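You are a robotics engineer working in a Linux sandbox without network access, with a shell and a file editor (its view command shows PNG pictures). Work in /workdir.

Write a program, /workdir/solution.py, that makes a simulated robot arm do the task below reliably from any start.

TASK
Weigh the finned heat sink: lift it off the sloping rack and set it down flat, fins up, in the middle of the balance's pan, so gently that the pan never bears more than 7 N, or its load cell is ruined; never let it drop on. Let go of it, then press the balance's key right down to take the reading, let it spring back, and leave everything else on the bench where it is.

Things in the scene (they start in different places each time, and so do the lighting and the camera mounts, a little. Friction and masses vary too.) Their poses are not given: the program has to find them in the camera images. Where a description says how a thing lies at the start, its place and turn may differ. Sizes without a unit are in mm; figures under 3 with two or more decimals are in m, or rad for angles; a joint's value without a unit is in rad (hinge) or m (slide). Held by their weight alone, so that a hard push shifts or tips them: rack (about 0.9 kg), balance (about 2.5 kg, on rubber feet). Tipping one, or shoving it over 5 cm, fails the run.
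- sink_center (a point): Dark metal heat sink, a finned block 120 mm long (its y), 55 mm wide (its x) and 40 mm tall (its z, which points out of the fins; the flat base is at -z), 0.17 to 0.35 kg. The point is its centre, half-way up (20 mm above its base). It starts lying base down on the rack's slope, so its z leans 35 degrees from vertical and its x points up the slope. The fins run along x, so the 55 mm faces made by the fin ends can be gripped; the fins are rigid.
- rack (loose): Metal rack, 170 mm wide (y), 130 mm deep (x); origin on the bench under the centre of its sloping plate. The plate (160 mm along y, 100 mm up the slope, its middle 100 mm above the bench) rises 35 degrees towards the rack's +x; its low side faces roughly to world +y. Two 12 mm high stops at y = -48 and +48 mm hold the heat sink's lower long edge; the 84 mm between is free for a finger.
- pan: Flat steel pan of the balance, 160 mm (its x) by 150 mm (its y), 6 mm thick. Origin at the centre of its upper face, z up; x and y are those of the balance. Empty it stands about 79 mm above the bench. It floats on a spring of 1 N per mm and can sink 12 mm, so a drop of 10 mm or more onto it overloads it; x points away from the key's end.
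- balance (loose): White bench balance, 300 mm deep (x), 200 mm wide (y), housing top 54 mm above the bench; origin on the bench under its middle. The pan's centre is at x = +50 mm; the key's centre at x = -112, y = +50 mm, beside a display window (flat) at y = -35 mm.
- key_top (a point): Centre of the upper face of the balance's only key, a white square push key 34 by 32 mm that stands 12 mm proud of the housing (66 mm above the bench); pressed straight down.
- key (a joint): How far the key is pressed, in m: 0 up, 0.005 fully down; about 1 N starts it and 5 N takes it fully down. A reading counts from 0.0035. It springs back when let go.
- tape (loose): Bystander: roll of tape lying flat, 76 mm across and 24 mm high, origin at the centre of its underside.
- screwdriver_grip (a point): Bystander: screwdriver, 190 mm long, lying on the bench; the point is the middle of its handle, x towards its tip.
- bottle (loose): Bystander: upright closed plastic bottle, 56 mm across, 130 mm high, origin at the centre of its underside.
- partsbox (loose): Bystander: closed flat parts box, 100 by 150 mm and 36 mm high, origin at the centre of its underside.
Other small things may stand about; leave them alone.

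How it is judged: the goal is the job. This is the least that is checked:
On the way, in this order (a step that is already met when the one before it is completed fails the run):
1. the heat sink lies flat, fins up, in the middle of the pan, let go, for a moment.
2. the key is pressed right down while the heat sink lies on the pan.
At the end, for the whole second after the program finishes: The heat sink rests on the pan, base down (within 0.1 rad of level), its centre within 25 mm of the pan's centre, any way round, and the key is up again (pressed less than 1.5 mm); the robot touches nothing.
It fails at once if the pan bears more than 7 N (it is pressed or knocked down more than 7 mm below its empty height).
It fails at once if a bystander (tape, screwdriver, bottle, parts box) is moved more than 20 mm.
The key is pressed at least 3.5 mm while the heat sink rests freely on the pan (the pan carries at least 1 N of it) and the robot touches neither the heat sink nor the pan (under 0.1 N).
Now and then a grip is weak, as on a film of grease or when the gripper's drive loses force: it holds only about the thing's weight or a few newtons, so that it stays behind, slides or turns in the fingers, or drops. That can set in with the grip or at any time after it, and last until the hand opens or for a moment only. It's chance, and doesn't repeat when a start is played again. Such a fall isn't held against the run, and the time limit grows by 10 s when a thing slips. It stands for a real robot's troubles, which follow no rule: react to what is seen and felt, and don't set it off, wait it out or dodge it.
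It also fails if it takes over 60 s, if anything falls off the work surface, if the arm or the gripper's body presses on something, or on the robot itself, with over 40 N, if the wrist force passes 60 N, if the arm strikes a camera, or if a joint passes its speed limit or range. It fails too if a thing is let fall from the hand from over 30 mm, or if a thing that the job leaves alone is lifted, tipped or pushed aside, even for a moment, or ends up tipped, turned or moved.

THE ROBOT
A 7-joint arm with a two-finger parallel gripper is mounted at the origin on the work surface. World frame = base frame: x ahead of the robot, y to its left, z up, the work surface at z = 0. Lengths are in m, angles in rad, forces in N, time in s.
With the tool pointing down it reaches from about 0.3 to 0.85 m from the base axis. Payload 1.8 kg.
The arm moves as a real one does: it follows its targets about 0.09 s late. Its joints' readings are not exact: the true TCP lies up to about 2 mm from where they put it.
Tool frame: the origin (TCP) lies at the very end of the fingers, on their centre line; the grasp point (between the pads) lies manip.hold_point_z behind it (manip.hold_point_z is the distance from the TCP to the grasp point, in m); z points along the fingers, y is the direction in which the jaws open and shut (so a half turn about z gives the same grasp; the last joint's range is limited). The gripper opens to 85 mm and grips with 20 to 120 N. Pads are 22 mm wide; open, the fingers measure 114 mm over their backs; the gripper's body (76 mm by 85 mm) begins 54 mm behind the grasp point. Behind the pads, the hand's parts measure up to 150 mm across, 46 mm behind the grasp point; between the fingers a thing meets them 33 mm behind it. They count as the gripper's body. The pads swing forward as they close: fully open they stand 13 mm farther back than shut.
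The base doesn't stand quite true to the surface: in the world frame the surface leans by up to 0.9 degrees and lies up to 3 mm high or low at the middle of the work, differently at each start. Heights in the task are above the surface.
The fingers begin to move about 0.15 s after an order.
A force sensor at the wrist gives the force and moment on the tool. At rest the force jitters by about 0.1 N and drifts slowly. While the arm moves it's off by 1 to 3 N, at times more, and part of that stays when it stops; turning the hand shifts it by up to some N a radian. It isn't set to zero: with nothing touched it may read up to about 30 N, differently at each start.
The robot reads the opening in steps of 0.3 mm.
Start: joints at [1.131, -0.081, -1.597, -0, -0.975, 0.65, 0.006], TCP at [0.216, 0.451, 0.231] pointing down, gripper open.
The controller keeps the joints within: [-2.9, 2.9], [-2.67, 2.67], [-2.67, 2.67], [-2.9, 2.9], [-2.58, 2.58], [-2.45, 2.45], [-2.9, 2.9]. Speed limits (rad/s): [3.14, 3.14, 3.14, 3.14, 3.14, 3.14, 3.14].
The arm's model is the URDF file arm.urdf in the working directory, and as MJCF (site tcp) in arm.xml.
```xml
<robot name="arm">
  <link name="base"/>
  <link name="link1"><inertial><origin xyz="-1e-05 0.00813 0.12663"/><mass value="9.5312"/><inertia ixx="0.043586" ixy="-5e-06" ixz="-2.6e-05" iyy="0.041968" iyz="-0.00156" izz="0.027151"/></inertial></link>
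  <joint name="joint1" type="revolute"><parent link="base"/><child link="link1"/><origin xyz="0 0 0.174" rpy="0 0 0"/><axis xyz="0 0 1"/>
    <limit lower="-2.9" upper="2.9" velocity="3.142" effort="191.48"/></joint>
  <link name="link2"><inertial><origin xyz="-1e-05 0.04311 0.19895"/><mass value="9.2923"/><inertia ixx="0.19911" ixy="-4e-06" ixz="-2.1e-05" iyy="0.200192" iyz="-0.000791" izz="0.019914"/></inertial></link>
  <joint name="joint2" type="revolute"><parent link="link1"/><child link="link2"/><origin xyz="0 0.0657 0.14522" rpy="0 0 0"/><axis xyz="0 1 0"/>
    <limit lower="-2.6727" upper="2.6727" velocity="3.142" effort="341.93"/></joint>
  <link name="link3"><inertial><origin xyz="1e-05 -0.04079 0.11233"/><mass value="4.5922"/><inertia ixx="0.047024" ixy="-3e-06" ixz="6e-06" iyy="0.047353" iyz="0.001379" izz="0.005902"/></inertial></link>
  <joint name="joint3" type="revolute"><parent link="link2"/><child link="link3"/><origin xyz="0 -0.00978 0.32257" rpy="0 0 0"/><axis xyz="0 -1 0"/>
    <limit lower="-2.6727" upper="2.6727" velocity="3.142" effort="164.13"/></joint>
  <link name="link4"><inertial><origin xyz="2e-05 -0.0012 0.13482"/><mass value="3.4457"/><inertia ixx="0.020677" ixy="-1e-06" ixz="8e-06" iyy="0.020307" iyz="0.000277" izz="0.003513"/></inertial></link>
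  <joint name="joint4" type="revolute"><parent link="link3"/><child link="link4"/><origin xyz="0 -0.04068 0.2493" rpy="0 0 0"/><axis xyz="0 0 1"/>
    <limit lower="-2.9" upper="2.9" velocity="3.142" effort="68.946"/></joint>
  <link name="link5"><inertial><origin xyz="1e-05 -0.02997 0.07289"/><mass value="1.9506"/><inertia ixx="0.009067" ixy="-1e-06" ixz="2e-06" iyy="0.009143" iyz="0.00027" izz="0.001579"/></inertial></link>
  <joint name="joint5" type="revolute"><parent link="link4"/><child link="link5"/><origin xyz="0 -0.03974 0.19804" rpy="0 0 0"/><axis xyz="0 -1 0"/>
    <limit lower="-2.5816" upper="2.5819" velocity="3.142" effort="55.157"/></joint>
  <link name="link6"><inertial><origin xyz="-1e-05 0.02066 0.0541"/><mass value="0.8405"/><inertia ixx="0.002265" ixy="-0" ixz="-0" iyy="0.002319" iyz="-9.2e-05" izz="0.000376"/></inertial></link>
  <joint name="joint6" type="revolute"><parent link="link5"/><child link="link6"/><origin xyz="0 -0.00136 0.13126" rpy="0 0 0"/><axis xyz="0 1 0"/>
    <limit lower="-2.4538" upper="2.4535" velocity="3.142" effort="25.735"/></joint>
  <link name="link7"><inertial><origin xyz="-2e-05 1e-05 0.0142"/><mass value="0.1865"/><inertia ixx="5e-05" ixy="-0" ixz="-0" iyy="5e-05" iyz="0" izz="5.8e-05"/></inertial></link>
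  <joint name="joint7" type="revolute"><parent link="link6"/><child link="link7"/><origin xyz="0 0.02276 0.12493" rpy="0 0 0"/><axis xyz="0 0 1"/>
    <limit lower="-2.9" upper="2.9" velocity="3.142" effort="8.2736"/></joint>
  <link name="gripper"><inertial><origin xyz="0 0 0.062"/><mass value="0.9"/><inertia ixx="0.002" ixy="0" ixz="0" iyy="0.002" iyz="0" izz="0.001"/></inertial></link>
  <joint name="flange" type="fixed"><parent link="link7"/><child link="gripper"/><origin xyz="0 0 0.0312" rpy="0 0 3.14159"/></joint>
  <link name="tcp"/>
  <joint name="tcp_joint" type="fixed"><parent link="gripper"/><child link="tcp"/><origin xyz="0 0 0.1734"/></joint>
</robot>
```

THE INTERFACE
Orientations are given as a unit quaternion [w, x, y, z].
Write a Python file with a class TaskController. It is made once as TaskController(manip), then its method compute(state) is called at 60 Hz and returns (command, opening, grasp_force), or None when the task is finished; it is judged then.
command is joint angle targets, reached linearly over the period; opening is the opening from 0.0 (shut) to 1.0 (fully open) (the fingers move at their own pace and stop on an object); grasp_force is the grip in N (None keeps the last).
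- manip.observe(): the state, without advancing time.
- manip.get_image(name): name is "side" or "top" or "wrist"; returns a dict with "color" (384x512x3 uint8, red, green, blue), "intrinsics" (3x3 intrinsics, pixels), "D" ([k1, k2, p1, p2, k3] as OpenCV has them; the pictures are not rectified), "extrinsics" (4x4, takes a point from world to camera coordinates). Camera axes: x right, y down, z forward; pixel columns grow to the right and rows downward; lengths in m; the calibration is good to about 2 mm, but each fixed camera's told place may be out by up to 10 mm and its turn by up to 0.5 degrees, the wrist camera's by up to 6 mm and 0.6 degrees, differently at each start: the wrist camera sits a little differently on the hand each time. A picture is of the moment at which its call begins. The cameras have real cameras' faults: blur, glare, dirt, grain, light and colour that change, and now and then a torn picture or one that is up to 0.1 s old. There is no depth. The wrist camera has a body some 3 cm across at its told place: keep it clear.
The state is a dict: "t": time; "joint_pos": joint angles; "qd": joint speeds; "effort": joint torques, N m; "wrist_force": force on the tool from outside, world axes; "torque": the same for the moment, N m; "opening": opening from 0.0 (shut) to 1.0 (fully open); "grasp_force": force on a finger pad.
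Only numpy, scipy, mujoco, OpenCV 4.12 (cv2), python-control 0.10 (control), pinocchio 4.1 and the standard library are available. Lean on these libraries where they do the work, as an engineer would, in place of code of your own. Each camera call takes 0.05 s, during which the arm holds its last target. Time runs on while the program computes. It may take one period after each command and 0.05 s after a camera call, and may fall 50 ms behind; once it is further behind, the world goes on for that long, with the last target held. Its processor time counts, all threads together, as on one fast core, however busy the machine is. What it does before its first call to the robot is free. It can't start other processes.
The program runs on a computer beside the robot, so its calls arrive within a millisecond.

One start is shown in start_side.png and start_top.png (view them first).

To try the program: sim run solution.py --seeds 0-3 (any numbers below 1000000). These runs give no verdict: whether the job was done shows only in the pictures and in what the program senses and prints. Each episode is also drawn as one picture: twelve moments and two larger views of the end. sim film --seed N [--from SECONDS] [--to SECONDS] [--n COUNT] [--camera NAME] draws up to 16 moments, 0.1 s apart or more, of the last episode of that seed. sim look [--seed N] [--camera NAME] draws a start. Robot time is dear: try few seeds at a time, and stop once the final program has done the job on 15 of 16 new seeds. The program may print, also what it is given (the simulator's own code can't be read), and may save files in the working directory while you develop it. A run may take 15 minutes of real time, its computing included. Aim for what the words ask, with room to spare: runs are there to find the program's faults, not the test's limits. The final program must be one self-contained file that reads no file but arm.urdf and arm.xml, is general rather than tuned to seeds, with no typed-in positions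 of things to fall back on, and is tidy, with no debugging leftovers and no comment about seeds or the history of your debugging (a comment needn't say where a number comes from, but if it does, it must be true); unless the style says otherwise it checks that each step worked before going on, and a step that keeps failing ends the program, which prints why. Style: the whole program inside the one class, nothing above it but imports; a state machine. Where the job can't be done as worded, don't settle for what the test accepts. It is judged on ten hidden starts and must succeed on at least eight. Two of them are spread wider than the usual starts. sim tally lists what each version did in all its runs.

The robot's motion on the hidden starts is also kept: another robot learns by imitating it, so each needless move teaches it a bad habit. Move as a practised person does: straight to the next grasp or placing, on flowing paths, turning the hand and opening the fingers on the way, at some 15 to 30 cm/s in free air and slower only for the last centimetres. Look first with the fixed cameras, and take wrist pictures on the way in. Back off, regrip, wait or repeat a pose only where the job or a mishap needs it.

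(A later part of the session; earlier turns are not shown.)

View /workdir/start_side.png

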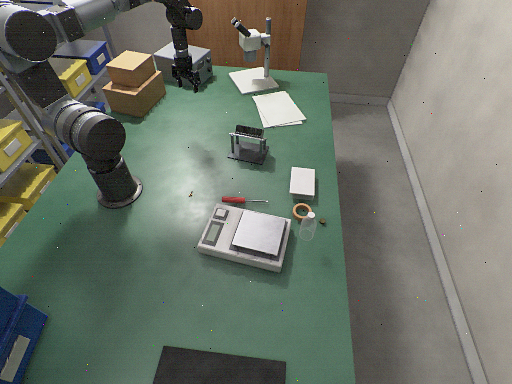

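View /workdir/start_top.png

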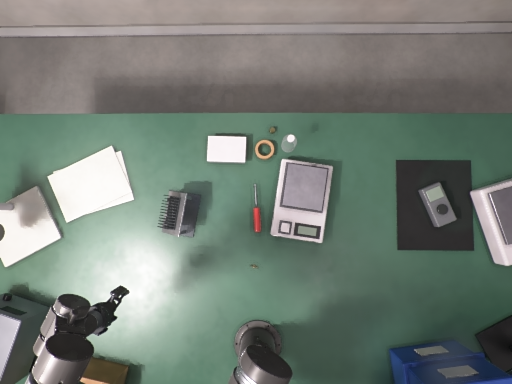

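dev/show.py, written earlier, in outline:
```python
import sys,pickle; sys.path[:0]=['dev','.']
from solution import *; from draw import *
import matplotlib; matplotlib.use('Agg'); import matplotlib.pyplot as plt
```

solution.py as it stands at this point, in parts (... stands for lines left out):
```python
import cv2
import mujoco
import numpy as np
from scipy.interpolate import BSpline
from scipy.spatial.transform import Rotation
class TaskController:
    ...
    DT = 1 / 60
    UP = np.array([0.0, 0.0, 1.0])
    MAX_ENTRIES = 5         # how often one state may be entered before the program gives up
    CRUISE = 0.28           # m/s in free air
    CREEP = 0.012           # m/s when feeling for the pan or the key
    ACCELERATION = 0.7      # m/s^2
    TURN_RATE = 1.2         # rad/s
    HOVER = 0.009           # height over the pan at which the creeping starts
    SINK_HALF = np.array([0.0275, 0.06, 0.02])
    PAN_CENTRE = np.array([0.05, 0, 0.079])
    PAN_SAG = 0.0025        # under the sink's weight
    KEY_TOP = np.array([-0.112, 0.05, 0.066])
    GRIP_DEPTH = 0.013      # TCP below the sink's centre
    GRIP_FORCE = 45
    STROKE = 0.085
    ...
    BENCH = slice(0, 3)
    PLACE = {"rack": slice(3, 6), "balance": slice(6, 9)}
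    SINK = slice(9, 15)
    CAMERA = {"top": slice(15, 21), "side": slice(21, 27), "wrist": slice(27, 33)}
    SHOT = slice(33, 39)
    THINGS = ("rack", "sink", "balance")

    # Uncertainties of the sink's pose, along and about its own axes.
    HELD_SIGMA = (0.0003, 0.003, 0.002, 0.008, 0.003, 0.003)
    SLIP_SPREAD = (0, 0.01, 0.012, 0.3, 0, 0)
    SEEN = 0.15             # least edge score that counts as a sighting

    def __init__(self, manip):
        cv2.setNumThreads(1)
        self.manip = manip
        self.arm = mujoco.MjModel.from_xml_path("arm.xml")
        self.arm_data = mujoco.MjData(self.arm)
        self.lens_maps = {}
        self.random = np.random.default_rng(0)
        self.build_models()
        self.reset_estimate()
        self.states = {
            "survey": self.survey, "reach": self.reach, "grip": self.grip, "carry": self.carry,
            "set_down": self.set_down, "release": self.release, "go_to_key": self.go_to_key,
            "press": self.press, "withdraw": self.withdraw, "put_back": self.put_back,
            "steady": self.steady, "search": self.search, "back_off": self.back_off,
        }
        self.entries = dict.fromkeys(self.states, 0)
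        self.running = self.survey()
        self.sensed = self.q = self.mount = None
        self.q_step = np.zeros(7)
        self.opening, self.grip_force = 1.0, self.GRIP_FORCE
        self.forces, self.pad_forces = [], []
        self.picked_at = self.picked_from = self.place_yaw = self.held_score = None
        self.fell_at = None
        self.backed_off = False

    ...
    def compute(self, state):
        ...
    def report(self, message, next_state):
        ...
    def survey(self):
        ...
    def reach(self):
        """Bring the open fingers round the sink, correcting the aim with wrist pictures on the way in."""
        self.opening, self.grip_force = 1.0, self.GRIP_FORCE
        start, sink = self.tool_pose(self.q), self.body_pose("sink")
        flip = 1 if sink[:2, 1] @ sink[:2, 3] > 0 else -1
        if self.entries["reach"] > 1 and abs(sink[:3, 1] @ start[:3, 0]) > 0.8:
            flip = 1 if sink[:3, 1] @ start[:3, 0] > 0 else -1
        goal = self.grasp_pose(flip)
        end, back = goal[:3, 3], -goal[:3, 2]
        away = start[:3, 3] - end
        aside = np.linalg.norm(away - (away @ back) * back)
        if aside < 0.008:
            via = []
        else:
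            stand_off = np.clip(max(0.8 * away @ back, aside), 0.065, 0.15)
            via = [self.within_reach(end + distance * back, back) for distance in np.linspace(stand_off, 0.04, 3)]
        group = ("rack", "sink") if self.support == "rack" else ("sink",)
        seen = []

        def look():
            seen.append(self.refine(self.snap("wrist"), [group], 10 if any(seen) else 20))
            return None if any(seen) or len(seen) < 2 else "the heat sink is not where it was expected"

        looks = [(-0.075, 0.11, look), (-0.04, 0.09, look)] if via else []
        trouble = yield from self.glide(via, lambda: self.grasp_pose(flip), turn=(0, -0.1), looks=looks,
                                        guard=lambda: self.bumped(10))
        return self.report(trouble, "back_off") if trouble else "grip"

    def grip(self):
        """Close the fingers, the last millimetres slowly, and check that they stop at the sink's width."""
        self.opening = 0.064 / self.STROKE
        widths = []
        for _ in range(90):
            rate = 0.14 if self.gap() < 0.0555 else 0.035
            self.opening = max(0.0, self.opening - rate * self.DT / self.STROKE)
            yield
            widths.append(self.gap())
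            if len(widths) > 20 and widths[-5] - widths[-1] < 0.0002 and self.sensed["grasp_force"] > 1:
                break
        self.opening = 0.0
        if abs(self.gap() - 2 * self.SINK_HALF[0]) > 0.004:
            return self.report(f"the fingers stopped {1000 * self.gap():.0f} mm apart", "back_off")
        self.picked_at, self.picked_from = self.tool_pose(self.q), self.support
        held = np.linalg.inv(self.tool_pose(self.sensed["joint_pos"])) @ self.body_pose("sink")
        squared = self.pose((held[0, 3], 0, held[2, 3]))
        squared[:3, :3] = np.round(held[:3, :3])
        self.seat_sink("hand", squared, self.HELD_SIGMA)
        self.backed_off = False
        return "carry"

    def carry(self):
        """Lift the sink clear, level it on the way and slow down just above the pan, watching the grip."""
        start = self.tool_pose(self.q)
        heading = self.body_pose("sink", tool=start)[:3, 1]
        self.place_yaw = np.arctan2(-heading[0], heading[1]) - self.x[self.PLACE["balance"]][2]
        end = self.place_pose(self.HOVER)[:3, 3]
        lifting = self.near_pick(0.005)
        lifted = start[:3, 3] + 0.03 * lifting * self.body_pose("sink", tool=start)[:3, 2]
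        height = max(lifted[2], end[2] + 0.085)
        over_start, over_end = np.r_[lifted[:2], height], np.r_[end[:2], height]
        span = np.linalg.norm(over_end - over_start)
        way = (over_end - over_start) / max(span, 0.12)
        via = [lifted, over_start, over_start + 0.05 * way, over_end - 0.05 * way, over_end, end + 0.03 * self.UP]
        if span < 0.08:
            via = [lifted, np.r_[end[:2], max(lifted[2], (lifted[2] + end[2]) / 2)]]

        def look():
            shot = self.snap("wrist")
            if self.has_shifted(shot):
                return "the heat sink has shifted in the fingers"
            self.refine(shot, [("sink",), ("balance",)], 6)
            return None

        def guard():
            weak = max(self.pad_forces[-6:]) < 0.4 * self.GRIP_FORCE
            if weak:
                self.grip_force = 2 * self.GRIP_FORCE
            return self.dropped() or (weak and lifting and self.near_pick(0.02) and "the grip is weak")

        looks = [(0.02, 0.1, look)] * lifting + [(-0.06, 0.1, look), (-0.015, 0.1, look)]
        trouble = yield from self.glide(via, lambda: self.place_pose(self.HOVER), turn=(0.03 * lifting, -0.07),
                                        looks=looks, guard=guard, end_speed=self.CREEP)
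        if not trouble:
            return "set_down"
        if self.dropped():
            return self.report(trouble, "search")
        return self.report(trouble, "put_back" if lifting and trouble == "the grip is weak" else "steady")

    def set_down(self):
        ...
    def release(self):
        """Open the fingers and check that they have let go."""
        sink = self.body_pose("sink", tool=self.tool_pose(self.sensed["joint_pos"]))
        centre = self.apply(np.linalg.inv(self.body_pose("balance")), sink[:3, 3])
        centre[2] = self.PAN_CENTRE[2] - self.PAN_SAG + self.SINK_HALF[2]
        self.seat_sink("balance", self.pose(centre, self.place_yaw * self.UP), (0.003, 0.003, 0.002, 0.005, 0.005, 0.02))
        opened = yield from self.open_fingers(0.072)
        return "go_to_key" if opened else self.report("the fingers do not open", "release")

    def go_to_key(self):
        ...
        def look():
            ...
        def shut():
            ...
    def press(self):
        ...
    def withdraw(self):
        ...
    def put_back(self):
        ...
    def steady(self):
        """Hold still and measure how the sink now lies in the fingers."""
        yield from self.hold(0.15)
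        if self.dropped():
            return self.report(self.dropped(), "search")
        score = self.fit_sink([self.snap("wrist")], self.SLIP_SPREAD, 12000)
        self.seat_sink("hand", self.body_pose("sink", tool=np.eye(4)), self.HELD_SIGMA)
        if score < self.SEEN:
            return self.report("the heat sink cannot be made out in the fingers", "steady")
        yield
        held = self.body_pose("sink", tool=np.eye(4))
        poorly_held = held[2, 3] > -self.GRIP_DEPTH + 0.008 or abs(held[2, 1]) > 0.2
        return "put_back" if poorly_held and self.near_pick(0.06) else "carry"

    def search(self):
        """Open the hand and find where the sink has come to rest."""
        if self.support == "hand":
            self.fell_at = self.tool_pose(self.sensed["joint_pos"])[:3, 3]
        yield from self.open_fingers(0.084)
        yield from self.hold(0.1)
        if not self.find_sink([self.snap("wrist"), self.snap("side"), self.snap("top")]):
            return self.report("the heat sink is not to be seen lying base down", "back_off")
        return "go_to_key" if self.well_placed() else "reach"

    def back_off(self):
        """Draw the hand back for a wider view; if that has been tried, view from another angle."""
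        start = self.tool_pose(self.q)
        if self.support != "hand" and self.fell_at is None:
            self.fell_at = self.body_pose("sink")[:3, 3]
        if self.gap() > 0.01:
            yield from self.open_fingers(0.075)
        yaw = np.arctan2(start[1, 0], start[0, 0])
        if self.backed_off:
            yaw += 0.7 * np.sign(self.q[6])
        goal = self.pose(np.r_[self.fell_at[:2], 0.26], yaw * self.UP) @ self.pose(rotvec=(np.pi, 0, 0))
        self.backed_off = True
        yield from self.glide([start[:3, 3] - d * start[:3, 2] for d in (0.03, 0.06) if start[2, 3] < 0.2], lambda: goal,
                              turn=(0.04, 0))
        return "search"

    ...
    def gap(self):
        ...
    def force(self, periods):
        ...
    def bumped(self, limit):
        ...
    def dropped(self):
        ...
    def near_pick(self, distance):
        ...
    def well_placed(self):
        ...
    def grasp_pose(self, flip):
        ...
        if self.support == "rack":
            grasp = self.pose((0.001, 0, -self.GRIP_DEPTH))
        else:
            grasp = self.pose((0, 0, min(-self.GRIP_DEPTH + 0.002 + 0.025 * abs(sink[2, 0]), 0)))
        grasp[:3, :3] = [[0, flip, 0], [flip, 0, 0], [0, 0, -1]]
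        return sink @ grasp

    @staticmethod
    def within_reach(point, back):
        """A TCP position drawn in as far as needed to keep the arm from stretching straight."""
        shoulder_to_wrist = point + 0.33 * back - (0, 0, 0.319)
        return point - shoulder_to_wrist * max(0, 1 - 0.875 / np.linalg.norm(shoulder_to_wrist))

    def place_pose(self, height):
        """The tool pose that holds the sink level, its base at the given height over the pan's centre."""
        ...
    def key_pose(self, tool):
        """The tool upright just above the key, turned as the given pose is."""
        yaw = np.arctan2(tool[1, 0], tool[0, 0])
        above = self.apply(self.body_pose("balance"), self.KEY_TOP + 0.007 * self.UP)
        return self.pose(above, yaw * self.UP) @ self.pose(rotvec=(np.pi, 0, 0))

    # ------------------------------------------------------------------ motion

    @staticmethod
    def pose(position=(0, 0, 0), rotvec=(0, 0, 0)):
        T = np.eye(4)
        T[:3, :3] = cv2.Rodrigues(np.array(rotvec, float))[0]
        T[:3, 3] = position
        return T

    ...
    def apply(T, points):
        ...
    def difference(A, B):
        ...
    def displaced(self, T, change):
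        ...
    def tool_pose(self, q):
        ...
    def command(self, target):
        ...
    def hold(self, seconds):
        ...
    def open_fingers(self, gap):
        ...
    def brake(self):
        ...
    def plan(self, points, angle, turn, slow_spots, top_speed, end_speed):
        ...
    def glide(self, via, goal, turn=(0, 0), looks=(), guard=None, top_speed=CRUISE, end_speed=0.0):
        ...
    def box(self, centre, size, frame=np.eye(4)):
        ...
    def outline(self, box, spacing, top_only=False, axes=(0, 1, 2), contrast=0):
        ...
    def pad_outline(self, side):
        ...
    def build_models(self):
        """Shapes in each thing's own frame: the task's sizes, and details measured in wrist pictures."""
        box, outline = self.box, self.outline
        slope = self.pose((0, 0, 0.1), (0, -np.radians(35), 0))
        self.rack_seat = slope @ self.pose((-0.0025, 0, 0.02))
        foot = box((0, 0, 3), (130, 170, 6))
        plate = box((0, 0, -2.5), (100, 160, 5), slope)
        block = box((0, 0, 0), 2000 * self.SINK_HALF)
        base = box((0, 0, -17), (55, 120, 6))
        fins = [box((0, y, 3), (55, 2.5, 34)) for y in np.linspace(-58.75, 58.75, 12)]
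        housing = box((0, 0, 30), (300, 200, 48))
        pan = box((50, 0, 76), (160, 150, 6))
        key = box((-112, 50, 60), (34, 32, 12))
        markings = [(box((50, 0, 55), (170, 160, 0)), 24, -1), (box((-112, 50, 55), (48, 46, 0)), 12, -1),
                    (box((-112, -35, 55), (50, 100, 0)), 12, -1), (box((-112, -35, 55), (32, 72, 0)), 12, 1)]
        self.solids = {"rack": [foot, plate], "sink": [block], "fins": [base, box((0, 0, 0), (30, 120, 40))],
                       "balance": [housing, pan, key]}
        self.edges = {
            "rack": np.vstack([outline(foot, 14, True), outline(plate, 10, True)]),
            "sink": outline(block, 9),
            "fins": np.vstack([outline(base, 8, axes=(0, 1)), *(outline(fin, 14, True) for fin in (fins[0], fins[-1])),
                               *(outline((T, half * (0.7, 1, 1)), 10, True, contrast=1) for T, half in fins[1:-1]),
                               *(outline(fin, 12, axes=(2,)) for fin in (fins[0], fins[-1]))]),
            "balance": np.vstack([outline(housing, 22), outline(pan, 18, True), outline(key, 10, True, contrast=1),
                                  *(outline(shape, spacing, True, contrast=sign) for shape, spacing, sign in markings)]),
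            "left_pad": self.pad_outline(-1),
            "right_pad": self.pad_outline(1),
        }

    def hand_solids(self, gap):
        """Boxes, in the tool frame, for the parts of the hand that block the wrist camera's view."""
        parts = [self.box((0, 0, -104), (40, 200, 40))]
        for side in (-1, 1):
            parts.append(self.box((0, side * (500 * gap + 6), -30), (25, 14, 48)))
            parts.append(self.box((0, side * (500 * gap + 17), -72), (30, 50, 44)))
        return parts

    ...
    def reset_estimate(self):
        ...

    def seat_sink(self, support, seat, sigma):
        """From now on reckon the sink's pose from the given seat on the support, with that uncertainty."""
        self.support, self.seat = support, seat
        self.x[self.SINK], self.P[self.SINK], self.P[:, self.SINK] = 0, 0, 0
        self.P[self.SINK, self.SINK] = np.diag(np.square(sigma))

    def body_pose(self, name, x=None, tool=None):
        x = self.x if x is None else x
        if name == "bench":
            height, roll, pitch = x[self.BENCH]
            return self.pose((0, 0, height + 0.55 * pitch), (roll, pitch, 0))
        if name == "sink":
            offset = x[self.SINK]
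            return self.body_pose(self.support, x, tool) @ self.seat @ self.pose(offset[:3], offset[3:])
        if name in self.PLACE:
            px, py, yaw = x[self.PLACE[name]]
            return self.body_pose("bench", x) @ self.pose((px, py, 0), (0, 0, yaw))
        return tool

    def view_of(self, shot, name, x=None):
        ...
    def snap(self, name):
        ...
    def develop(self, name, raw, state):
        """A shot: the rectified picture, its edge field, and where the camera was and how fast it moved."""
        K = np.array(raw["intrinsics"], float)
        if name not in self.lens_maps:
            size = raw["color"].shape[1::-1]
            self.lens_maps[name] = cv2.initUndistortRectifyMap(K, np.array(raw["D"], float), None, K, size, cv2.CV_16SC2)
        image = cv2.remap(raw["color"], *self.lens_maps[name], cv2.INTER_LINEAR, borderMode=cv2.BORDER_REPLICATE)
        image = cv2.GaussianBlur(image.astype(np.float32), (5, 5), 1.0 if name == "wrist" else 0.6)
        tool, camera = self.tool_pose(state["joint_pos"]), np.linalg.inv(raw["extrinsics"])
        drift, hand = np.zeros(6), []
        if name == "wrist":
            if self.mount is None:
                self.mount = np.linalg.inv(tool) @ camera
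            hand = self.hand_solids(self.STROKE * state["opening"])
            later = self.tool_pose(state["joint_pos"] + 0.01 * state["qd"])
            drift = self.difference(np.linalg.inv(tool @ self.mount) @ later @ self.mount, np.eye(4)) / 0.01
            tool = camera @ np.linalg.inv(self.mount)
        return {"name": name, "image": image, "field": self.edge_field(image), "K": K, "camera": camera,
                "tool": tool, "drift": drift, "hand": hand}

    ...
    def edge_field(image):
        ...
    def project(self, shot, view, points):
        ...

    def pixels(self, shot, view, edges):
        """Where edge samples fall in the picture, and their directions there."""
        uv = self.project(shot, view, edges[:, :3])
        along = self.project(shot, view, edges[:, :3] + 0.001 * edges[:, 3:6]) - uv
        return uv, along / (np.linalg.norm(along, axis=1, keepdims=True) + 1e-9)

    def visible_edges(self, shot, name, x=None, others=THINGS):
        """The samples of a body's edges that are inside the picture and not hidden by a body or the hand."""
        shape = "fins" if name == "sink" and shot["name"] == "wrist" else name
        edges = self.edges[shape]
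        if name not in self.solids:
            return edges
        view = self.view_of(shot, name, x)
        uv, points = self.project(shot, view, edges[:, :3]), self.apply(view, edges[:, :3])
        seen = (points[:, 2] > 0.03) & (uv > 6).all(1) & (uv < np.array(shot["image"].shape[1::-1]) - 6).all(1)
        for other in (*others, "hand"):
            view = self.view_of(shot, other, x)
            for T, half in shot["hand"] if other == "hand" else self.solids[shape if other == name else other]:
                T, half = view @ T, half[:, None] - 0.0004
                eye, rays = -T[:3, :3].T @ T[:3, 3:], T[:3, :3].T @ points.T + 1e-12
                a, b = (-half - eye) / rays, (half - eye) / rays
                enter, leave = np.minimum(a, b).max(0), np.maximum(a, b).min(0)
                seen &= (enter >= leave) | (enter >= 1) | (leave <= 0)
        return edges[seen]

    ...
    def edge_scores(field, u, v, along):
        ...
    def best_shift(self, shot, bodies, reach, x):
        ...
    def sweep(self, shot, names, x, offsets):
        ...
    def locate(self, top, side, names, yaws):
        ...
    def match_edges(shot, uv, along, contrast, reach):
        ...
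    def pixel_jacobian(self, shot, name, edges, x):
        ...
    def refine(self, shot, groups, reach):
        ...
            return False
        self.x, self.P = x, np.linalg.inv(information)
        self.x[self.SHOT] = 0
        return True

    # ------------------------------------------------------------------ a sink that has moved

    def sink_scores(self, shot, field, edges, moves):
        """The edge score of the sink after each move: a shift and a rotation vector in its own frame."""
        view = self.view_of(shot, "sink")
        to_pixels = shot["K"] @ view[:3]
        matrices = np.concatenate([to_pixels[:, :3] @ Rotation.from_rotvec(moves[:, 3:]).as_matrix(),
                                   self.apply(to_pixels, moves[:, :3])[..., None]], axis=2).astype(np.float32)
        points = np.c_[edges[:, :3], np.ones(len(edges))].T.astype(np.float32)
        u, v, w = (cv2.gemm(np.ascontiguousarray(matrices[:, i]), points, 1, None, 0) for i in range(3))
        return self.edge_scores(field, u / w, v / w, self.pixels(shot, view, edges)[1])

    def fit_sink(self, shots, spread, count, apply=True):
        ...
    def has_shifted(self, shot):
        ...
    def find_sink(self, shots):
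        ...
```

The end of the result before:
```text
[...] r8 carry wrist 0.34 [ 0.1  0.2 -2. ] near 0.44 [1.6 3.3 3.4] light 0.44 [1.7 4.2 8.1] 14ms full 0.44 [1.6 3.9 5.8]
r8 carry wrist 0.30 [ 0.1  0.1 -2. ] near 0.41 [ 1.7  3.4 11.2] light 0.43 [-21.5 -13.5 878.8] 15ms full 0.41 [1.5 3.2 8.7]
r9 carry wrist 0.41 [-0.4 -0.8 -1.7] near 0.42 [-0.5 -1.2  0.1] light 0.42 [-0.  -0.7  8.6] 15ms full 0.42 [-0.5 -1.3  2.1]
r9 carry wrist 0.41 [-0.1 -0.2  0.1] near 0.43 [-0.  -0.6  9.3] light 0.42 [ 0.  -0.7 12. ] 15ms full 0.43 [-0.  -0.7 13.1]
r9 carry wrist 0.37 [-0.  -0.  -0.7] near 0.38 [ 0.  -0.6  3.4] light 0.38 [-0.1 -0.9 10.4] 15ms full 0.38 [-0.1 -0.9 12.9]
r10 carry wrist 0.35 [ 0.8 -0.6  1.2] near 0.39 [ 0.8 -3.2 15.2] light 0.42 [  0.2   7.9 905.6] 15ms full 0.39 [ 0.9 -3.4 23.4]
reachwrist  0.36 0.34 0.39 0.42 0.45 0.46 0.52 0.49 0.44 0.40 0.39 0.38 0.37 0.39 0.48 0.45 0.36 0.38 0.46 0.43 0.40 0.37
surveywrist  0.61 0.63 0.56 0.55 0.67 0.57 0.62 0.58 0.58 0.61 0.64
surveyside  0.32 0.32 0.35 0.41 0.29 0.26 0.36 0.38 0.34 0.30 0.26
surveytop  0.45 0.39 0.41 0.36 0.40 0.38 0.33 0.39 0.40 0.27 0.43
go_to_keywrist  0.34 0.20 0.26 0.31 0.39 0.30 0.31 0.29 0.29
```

```bash
cd /workdir; python - <<'E'
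s=open('solution.py').read()
def rep(a,b):
    global s
    assert s.count(a)==1,(s.count(a),a); s=s.replace(a,b)
def between(a,b,new):
    global s
    i=s.index(a); j=s.index(b,i) if b else len(s); s=s[:i]+new+s[j:]
between('''    def sink_scores(''',None,'''    def sink_scorer(self, shot, rough=False):
        """A function that scores moves of the sink (shift and rotation vector in its own frame) against a shot.

        The score adds the edges' fit and the contrast of point pairs: the fin tops are lighter than the
        gaps, and a free sink is darker than its surroundings. The rough score uses only the latter.
        """
        view, held = self.view_of(shot, "sink"), self.support == "hand"
        edges = self.edges["sink"][:0] if rough else self.visible_edges(shot, "sink")
        along = self.pixels(shot, view, edges)[1]
        contrasts = [] if held else [(self.block_pairs, 0.5)]
        if shot["name"] == "wrist" and not rough:
            contrasts.append((self.fin_pairs[self.unhidden(shot, "sink", self.fin_pairs[:, 0], self.x, ())], 0.08))
        tone = shot["tone"] if held else self.without_hand(shot)
        to_pixels = shot["K"] @ view[:3]

        def score(moves):
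            matrices = np.concatenate([to_pixels[:, :3] @ Rotation.from_rotvec(moves[:, 3:]).as_matrix(),
                                       self.apply(to_pixels, moves[:, :3])[..., None]], axis=2).astype(np.float32)

            def project(points):
                points = np.c_[points, np.ones(len(points))].T.astype(np.float32)
                u, v, w = (cv2.gemm(np.ascontiguousarray(matrices[:, i]), points, 1, None, 0) for i in range(3))
                return u / w, v / w

            total = np.zeros(len(moves))
            if len(edges) > 12:
                total += self.edge_scores(shot["field"], *project(edges[:, :3]), along)
            for pairs, scale in contrasts:
                if len(pairs) > 8:
                    light, dark = (cv2.remap(tone, *project(pairs[:, k]), cv2.INTER_NEAREST, borderValue=np.nan) for k in (0, 1))
                    total += 0.5 * np.nansum(np.tanh((light - dark) / scale), axis=1) / len(pairs)
            return total
        return score

    def without_hand(self, shot):
        """The shot's tones, blanked where the hand is."""
        tone, view = shot["tone"].copy(), self.view_of(shot, "hand")
        corners = np.array(np.meshgrid((-1, 1), (-1, 1), (-1, 1))).reshape(3, -1).T
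        for T, half in shot["hand"]:
            uv = self.project(shot, view @ T, corners * (half + 0.002))
            cv2.fillConvexPoly(tone, cv2.convexHull(uv.astype(np.int32)), np.nan)
        return tone

    def fit_sink(self, shots, spread, count):
        """Annealed random search for the sink within the spread of its present pose: the score and the move."""
        weights = [2.0 if shot["name"] == "wrist" else 1.0 for shot in shots]
        scorers = [self.sink_scorer(shot) for shot in shots]
        spread, moves = np.array(spread, float), np.zeros((1, 6))
        for stage, scale in enumerate((1, 0.3, 0.12, 0.05, 0.02)):
            parents = moves[self.random.integers(len(moves), size=count // 4 if stage else count)]
            fresh = parents + scale * spread * self.random.standard_normal(parents.shape)
            moves = np.vstack([moves, np.clip(fresh, -2.5 * spread, 2.5 * spread)])
            scores = np.average([scorer(moves) for scorer in scorers], axis=0, weights=weights)
            scores -= 0.005 * ((moves / (spread + 1e-9)) ** 2).sum(axis=1)
            order = np.argsort(-scores)[:max(3, count // 100 >> stage)]
            moves, best = moves[order], scores[order[0]]
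        return best, moves[0]

    def move_sink(self, move, sigma):
        seat = self.seat @ self.pose(*np.split(self.x[self.SINK], 2)) @ self.pose(*np.split(move, 2))
        self.seat_sink(self.support, seat, sigma)

    def has_shifted(self, shot):
        """Whether the held sink fits the picture badly where it was, or clearly better elsewhere."""
        near, creep = self.fit_sink([shot], (0, 0.0015, 0.0015, 0.01, 0, 0), 200)
        far, move = self.fit_sink([shot], self.SLIP_SPREAD, 2000)
        self.debug = (near, creep, far, move)
        return near < 0.35 or (far > near + 0.08 and (abs(move[2]) > 0.004 or abs(move[3]) > 0.1))

    def resting_places(self, shots):
        """The likeliest level poses of the sink around the place of its fall, as (support, seat)."""
        bench_to = {name: np.linalg.inv(self.body_pose(name)) @ self.body_pose("bench") for name in ("bench", *self.PLACE)}
        spots = np.mgrid[-0.2:0.2:0.008, -0.2:0.2:0.008, 0:1].reshape(3, -1).T + np.r_[self.fell_at[:2], 0]
        spots = spots[(np.abs(self.apply(bench_to["rack"], spots)[:, :2]) > (0.065, 0.085)).any(axis=1)]
        on_balance = self.apply(bench_to["balance"], spots)[:, :2]
        spots[:, 2] = self.SINK_HALF[2]
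        spots[(np.abs(on_balance) < (0.15, 0.1)).all(axis=1), 2] += 0.054
        on_pan = (np.abs(on_balance - self.PAN_CENTRE[:2]) < (0.08, 0.075)).all(axis=1)
        spots[on_pan, 2] = self.PAN_CENTRE[2] - self.PAN_SAG + self.SINK_HALF[2]
        yaws, table = np.radians(np.arange(0, 180, 12)), []
        for yaw in yaws:
            self.seat_sink("bench", self.pose(rotvec=yaw * self.UP), self.FALLEN_SPREAD)
            moves = np.c_[spots @ self.seat[:3, :3], 0 * spots]
            table.append(sum((2 if shot["name"] == "wrist" else 1) * self.sink_scorer(shot, True)(moves) for shot in shots))
        table, places = np.array(table), []
        for _ in range(3):
            i, j = np.unravel_index(np.argmax(table), table.shape)
            table[:, np.linalg.norm(spots - spots[j], axis=1) < 0.03] = -1
            support = "balance" if on_pan[j] else "bench"
            places.append((support, bench_to[support] @ self.pose(spots[j], yaws[i] * self.UP)))
        return places

    def find_sink(self, shots):
        """Look for the sink where it was picked up, and failing that all around; returns whether it was found."""
        def attempt(support, seat, spread, count):
            self.seat_sink(support, seat, spread)
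            for share in (1, 0.3):
                score, move = self.fit_sink(shots, share * np.array(spread), round(share * count))
                self.move_sink(move, spread)
            return score, support, self.seat

        tries = [attempt(*self.rest, (0.004, 0.008, 0.002, 0.02, 0.02, 0.05), 1500)]
        if tries[0][0] < self.SURE:
            tries.append(attempt("rack", self.rack_seat, (0.01, 0.02, 0.004, 0.06, 0.1, 0.15), 4000))
            tries += [attempt(*place, self.FALLEN_SPREAD, 3000) for place in self.resting_places(shots)]
        self.debug = [(round(t[0], 2), t[1]) for t in tries]
        score, support, seat = max(tries, key=lambda entry: entry[0])
        self.seat_sink(support, seat, (0.003, 0.003, 0.002, 0.02, 0.02, 0.03))
        if score < self.FOUND:
            return False
        self.refine(shots[0], [("sink",), ("rack",), ("balance",)], 4)
        return True
''')
between('''    def visible_edges(''','''    @staticmethod
    def edge_scores''','''    def unhidden(self, shot, name, points, x, others):
        """Which of a body's points are inside the picture and not behind the other bodies or the hand."""
        view = self.view_of(shot, name, x)
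        uv, points = self.project(shot, view, points), self.apply(view, points)
        seen = (points[:, 2] > 0.03) & (uv > 6).all(1) & (uv < np.array(shot["tone"].shape[::-1]) - 6).all(1)
        for other in (*others, "hand"):
            view = self.view_of(shot, other, x)
            for T, half in shot["hand"] if other == "hand" else self.solids[self.shape(shot, other) if other == name else other]:
                T, half = view @ T, half[:, None] - 0.0004
                eye, rays = -T[:3, :3].T @ T[:3, 3:], T[:3, :3].T @ points.T + 1e-12
                a, b = (-half - eye) / rays, (half - eye) / rays
                enter, leave = np.minimum(a, b).max(0), np.maximum(a, b).min(0)
                seen &= (enter >= leave) | (enter >= 1) | (leave <= 0)
        return seen

    @staticmethod
    def shape(shot, name):
        """The model to use for a body: only the wrist camera resolves the sink's fins."""
        return "fins" if name == "sink" and shot["name"] == "wrist" else name

    def visible_edges(self, shot, name, x=None, others=THINGS):
        edges = self.edges[self.shape(shot, name)]
        return edges[self.unhidden(shot, name, edges[:, :3], x, others)] if name in self.solids else edges

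''')
rep('''            "right_pad": self.pad_outline(1),
        }
''','''            "right_pad": self.pad_outline(1),
        }
        # Pairs of points on the sink, the first usually lighter than the second.
        self.fin_pairs = np.array([[T[:3, 3] + (x, 0, half[2]), T[:3, 3] + (x, y, half[2])] for T, half in fins[1:-1]
                                   for x in (-0.015, 0, 0.015) for y in (-0.0035, 0.0035)])
        rim = [((0.0275 * side, y, 0), (side, 0, 0)) for side in (-1, 1) for y in np.linspace(-0.05, 0.05, 9)]
        rim += [((x, 0.06 * side, 0), (0, side, 0)) for side in (-1, 1) for x in np.linspace(-0.018, 0.018, 5)]
        self.block_pairs = np.array([[point + 0.018 * out, point - 0.009 * out] for point, out in np.array(rim)])
''')
rep('''        return {"name": name, "image": image, "field": self.edge_field(image), "K": K, "camera": camera,
''','''        tone = cv2.log(cv2.cvtColor(image, cv2.COLOR_RGB2GRAY) + 20)
        return {"name": name, "image": image, "tone": tone, "field": self.edge_field(image), "K": K, "camera": camera,
''')
rep("""parts.append(self.box((0, side * (500 * gap + 17), -72), (30, 50, 44)))""","""parts.append(self.box((0, side * (500 * gap + 27), -72), (30, 70, 44)))""")
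rep("""    SLIP_SPREAD = (0, 0.01, 0.012, 0.3, 0, 0)
    SEEN = 0.15             # least edge score that counts as a sighting
""","""    SLIP_SPREAD = (0, 0.006, 0.012, 0.2, 0, 0)
    FALLEN_SPREAD = (0.006, 0.008, 0.006, 0.1, 0.12, 0.1)
    SEEN = 0.15             # least edge score that counts as a sighting
    FOUND, SURE = 0.5, 0.65
""")
rep("""        score = self.fit_sink([self.snap("wrist")], self.SLIP_SPREAD, 12000)
        self.seat_sink("hand", self.body_pose("sink", tool=np.eye(4)), self.HELD_SIGMA)
        if score < self.SEEN:
            return self.report("the heat sink cannot be made out in the fingers", "steady")
""","""        score, move = self.fit_sink([self.snap("wrist")], self.SLIP_SPREAD, 12000)
        if score < 0.35 and self.entries["steady"] < 3:
            return self.report("the heat sink cannot be made out in the fingers", "steady")
        self.move_sink(move, self.HELD_SIGMA)
""")
rep("""        self.picked_at, self.picked_from = self.tool_pose(self.q), self.support
""","""        self.picked_at = self.tool_pose(self.q)
""")
rep("self.picked_at = self.picked_from = self.place_yaw = self.held_score = None\n        self.fell_at = None","self.picked_at = self.place_yaw = self.fell_at = self.rest = None")
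rep("""        if self.support == "hand":
            self.fell_at = self.tool_pose(self.sensed["joint_pos"])[:3, 3]
""","""        if self.support == "hand":
            self.fell_at = self.tool_pose(self.sensed["joint_pos"])[:3, 3]
""")
rep("""        if self.support != "hand" and self.fell_at is None:
            self.fell_at = self.body_pose("sink")[:3, 3]
""","")
rep("""        group = ("rack", "sink") if""","""        self.note_rest()
        group = ("rack", "sink") if""")
rep("""        self.picked_at = self.tool_pose(self.q)
""","""        self.picked_at = self.tool_pose(self.q)
        self.note_rest()
""")
rep("""        opened = yield from""","""        self.note_rest()
        opened = yield from""")
rep("""    def body_pose(self""",'''    def note_rest(self):
        """Remember where the sink is resting, as the first place to look should it go missing."""
        self.rest = self.support, np.linalg.inv(self.body_pose(self.support)) @ self.body_pose("sink")
        self.fell_at = self.body_pose("sink")[:3, 3]

    def body_pose(self''')
rep("looks = [(0.02, 0.1, look)] * lifting","looks = [(0.025, 0.11, look)] * lifting")
open('solution.py','w').write(s)
E
cat > dev/replay.py <<'E'
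import sys,time; sys.path[:0]=['dev','.']
from show import *
for n in sys.argv[1:]:
    L=load(n); c=TaskController(None); last={}
    for e in L:
        if e[0]=='pic': last[e[1]]=c.develop(*e[1:])
        if e[0]=='fit':
            s=last[e[1]]; c.x,c.P,c.support,c.seat=e[3]; c.x=c.x.copy()
            if e[7]=='reach': rest=e[4]
            if e[7]=='carry':
                c.x[c.SINK]=0; seat=c.seat
                t=time.process_time(); r=c.has_shifted(s); t=time.process_time()-t; a,ma,b,mb=c.debug
                x='%s near %.2f %s light %.2f %s %.0fms'%(r,a,ma[1:4]*1e3,b,mb[1:4]*1e3,t*1e3)
                for mv in [(0,0,.008,0,0,0),(0,0.003,.018,0,0,0),(0,0,0.004,.2,0,0),(0,0,0,-.15,0,0)]:
                    c.seat=seat@c.pose(mv[:3],mv[3:]); r=c.has_shifted(s); a=c.debug[0]; sc,m=c.fit_sink([s],c.SLIP_SPREAD,12000); err=c.difference(np.linalg.inv(seat)@c.seat@c.pose(m[:3],m[3:]),np.eye(4))
                    x+=' | %d %.2f %s'%(r,a,(err[1:4]*1e3).round())
                print(n,x)
    if n in('r6','r10'):
        c.x,c.P,c.support,c.seat=[a.copy() if hasattr(a,'copy') else a for a in rest]; c.note_rest(); c.SURE=2; t=time.process_time(); print(c.find_sink([last[k] for k in('wrist','side','top')]),c.debug,time.process_time()-t, c.difference(c.seat,c.rest[1])*1e3)
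E
OMP_NUM_THREADS=1 python dev/replay.py r{0..10}
```

```text
r0 False near 0.86 [0.4 0.1 6.5] light 0.87 [ 1.   1.9 12.9] 18ms | 1 0.72 [ 1.  2. 13.] | 1 0.32 [  -3.    1. -103.] | 1 0.57 [ 1.  0. 17.] | 1 0.71 [-0. -2. -1.]
r0 False near 0.90 [1.  0.9 3.3] light 0.91 [0.9 0.7 8. ] 16ms | 1 0.72 [1. 1. 9.] | 1 0.39 [ 1.  1. 14.] | 1 0.63 [ 1.  0. 18.] | 1 0.72 [-0. -1. -8.]
r1 False near 0.94 [ 0.4 -0.2  4.6] light 0.94 [ 0.3 -0.5  8.8] 17ms | 1 0.76 [ 0. -0.  7.] | 1 0.34 [ 0. -0.  9.] | 1 0.71 [ 0. -0.  9.] | 1 0.83 [-0. -1.  1.]
r1 False near 0.91 [ 0.5 -0.7  3.2] light 0.92 [ 0.7  0.4 -1.8] 16ms | 1 0.74 [ 1.  0. -2.] | 1 0.34 [ 1.  0. -3.] | 1 0.66 [ 1.  0. -2.] | 1 0.78 [ 1.  0. -2.]
r2 False near 0.70 [ 0.6 -2.5  0.7] light 0.72 [ 0.7 -2.4  4.1] 17ms | 1 0.40 [ 1. -2.  4.] | 1 0.37 [ 1. -3.  3.] | 1 0.42 [ 1. -2.  5.] | 1 0.54 [ -0.  -4. -13.]
r2 False near 0.86 [ 0.8 -2.   3.6] light 0.87 [ 0.8 -1.9  4.2] 17ms | 1 0.45 [ 1. -2.  4.] | 1 0.32 [ 1. -2.  0.] | 1 0.65 [ 1. -2.  4.] | 1 0.69 [ 1. -3.  0.]
r3 False near 0.98 [ 0.5 -2.1  0.5] light 0.99 [ 0.4 -2.2  0.1] 18ms | 1 0.73 [ 1. -2.  8.] | 1 0.42 [ 0. -3.  9.] | 1 0.67 [ 1. -2.  6.] | 1 0.81 [ 1. -2.  3.]
r3 False near 0.96 [ 0.5 -1.4  9.7] light 0.97 [ 0.8 -1.4 19.3] 17ms | 1 0.69 [ 1. -1. 23.] | 1 0.42 [ 1. -1. 22.] | 1 0.71 [ 1. -1. 24.] | 1 0.76 [ 0. -2.  9.]
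r3 False near 0.96 [ 0.4 -1.5  7.5] light 0.97 [ 0.8 -1.5 20.6] 18ms | 1 0.70 [ 1. -1. 23.] | 1 0.40 [ 1. -1. 21.] | 1 0.71 [ 1. -1. 22.] | 1 0.77 [ 0. -2.  7.]
r4 False near 0.85 [ -0.1   1.1 -13.6] light 0.91 [ -0.6   3.2 -68.4] 17ms | 1 0.80 [ -1.   3. -67.] | 1 0.43 [ -1.   3. -67.] | 1 0.61 [ -1.   2. -56.] | 0 0.82 [ 2.  3. 24.]
r4 False near 0.88 [ 0.5 -0.4 -7.6] light 0.91 [  0.    0.7 -48.2] 18ms | 1 0.75 [  0.   2. -54.] | 1 0.34 [  0.   2. -54.] | 1 0.70 [ 3.  1. 55.] | 0 0.82 [ 2.  1. 36.]
r4 False near 0.87 [  0.3  -0.5 -14.3] light 0.92 [ -0.1   0.5 -51.7] 18ms | 1 0.77 [ -0.   2. -63.] | 1 0.36 [ -0.   0. -53.] | 1 0.71 [ 3.  2. 69.] | 1 0.82 [ 2.  1. 36.]
r5 False near 0.87 [ -0.2   0.3 -12. ] light 0.92 [ -0.7   1.3 -50.8] 18ms | 1 0.84 [-10.   2.   5.] | 1 0.38 [-10.   3.  -6.] | 1 0.71 [-10.   3.  -4.] | 1 0.80 [ 2.  2. 31.]
r5 False near 0.87 [ 0.4  1.5 -6.3] light 0.89 [  0.1   2.1 -25.9] 18ms | 0 0.82 [  0.   3. -32.] | 1 0.34 [  0.   2. -21.] | 1 0.71 [-9.  3. -2.] | 1 0.76 [ 2.  2. 35.]
r5 False near 0.89 [ 0.2  0.8 -1. ] light 0.90 [  0.1   2.1 -23.9] 17ms | 1 0.82 [ -0.   3. -44.] | 1 0.32 [  0.   2. -23.] | 1 0.69 [-10.   3.  -7.] | 1 0.77 [ 1.  2. 30.]
r6 False near 0.64 [ 3.  -2.3 -8.3] light 0.71 [ 5.  -1.8 22.8] 18ms | 1 0.57 [  3.  -1. -64.] | 1 0.28 [  3.  -1. -76.] | 1 0.58 [-3.  1. 96.] | 1 0.56 [ 5. -2. 33.]
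True [(np.float64(0.83), 'rack'), (np.float64(0.86), 'rack'), (np.float64(0.22), 'bench'), (np.float64(0.21), 'bench'), (np.float64(0.15), 'bench')] 0.4193196859999997 [  3.1  -3.9   0.8 -33.8 115.8 -54.2]
r7 False near 0.94 [ 0.6  1.  -0.3] light 0.95 [ 0.8  1.6 -6.9] 17ms | 1 0.86 [ 1.  2. -7.] | 1 0.37 [ 1.  2. -7.] | 1 0.62 [ 1.  2. -8.] | 0 0.82 [ 1.  2. -6.]
r7 False near 0.92 [0.7 1.4 5.8] light 0.94 [1.1 2.5 6.6] 17ms | 1 0.88 [1. 3. 6.] | 1 0.38 [ 1.  2. 14.] | 1 0.68 [1. 2. 7.] | 1 0.79 [ 1.  1. 14.]
r7 False near 0.90 [ 0.6  1.8 -2. ] light 0.91 [ -1.1   0.7 -54.5] 18ms | 1 0.85 [ -1.   1. -55.] | 1 0.36 [ -1.   3. -59.] | 1 0.70 [-7.  4. 77.] | 1 0.80 [ 1.  2. -4.]
r8 False near 0.89 [1.  2.6 2.5] light 0.92 [1.4 3.9 1.6] 17ms | 0 0.89 [1. 4. 2.] | 1 0.30 [1. 4. 0.] | 1 0.54 [ 1.  4. -0.] | 1 0.79 [ 1.  4. -1.]
r8 False near 0.90 [1.  2.1 4.7] light 0.94 [ 1.6  3.5 -1.9] 18ms | 0 0.92 [2. 4. 7.] | 1 0.37 [2. 3. 9.] | 1 0.57 [2. 4. 8.] | 1 0.78 [ 1.  4. -4.]
r8 False near 0.87 [1.5 2.9 9.7] light 0.90 [1.6 4.  6.1] 17ms | 0 0.87 [2. 4. 6.] | 1 0.34 [ 2.  3. 10.] | 1 0.53 [2. 4. 9.] | 1 0.77 [2. 3. 7.]
r9 False near 0.91 [-0.6 -1.3 -0.8] light 0.91 [-0.1 -0.8  9.5] 17ms | 1 0.71 [-0. -1. 10.] | 1 0.33 [-0. -1. 12.] | 1 0.65 [-0. -1. 11.] | 1 0.77 [-1. -1.  2.]
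r9 False near 0.91 [ 0.1 -0.4  6.3] light 0.92 [ 0.  -0.6  7.4] 17ms | 1 0.70 [ 0. -1.  8.] | 1 0.39 [ 0.  0. -0.] | 1 0.62 [ 0. -1.  9.] | 1 0.72 [-0. -1. 10.]
r9 False near 0.87 [ 0.2 -0.2  0.3] light 0.87 [ 0.  -0.6  3.2] 18ms | 1 0.68 [ 0. -0. -5.] | 1 0.34 [ 0. -0. -0.] | 1 0.60 [-0. -1.  8.] | 1 0.73 [1. 0. 7.]
r10 False near 0.86 [ 0.9 -1.4  5.4] light 0.89 [ 0.9 -3.4 23.4] 17ms | 1 0.57 [ 1. -3. 23.] | 1 0.38 [ 1. -3. 23.] | 1 0.70 [ 1. -3. 24.] | 1 0.74 [-0. -4.  1.]
True [(np.float64(0.88), 'rack'), (np.float64(0.88), 'rack'), (np.float64(0.23), 'bench'), (np.float64(0.18), 'bench'), (np.float64(0.2), 'bench')] 0.4263335469999987 [-0.1 -2.9 -0.6 14.6  5.6 -9.5]
```

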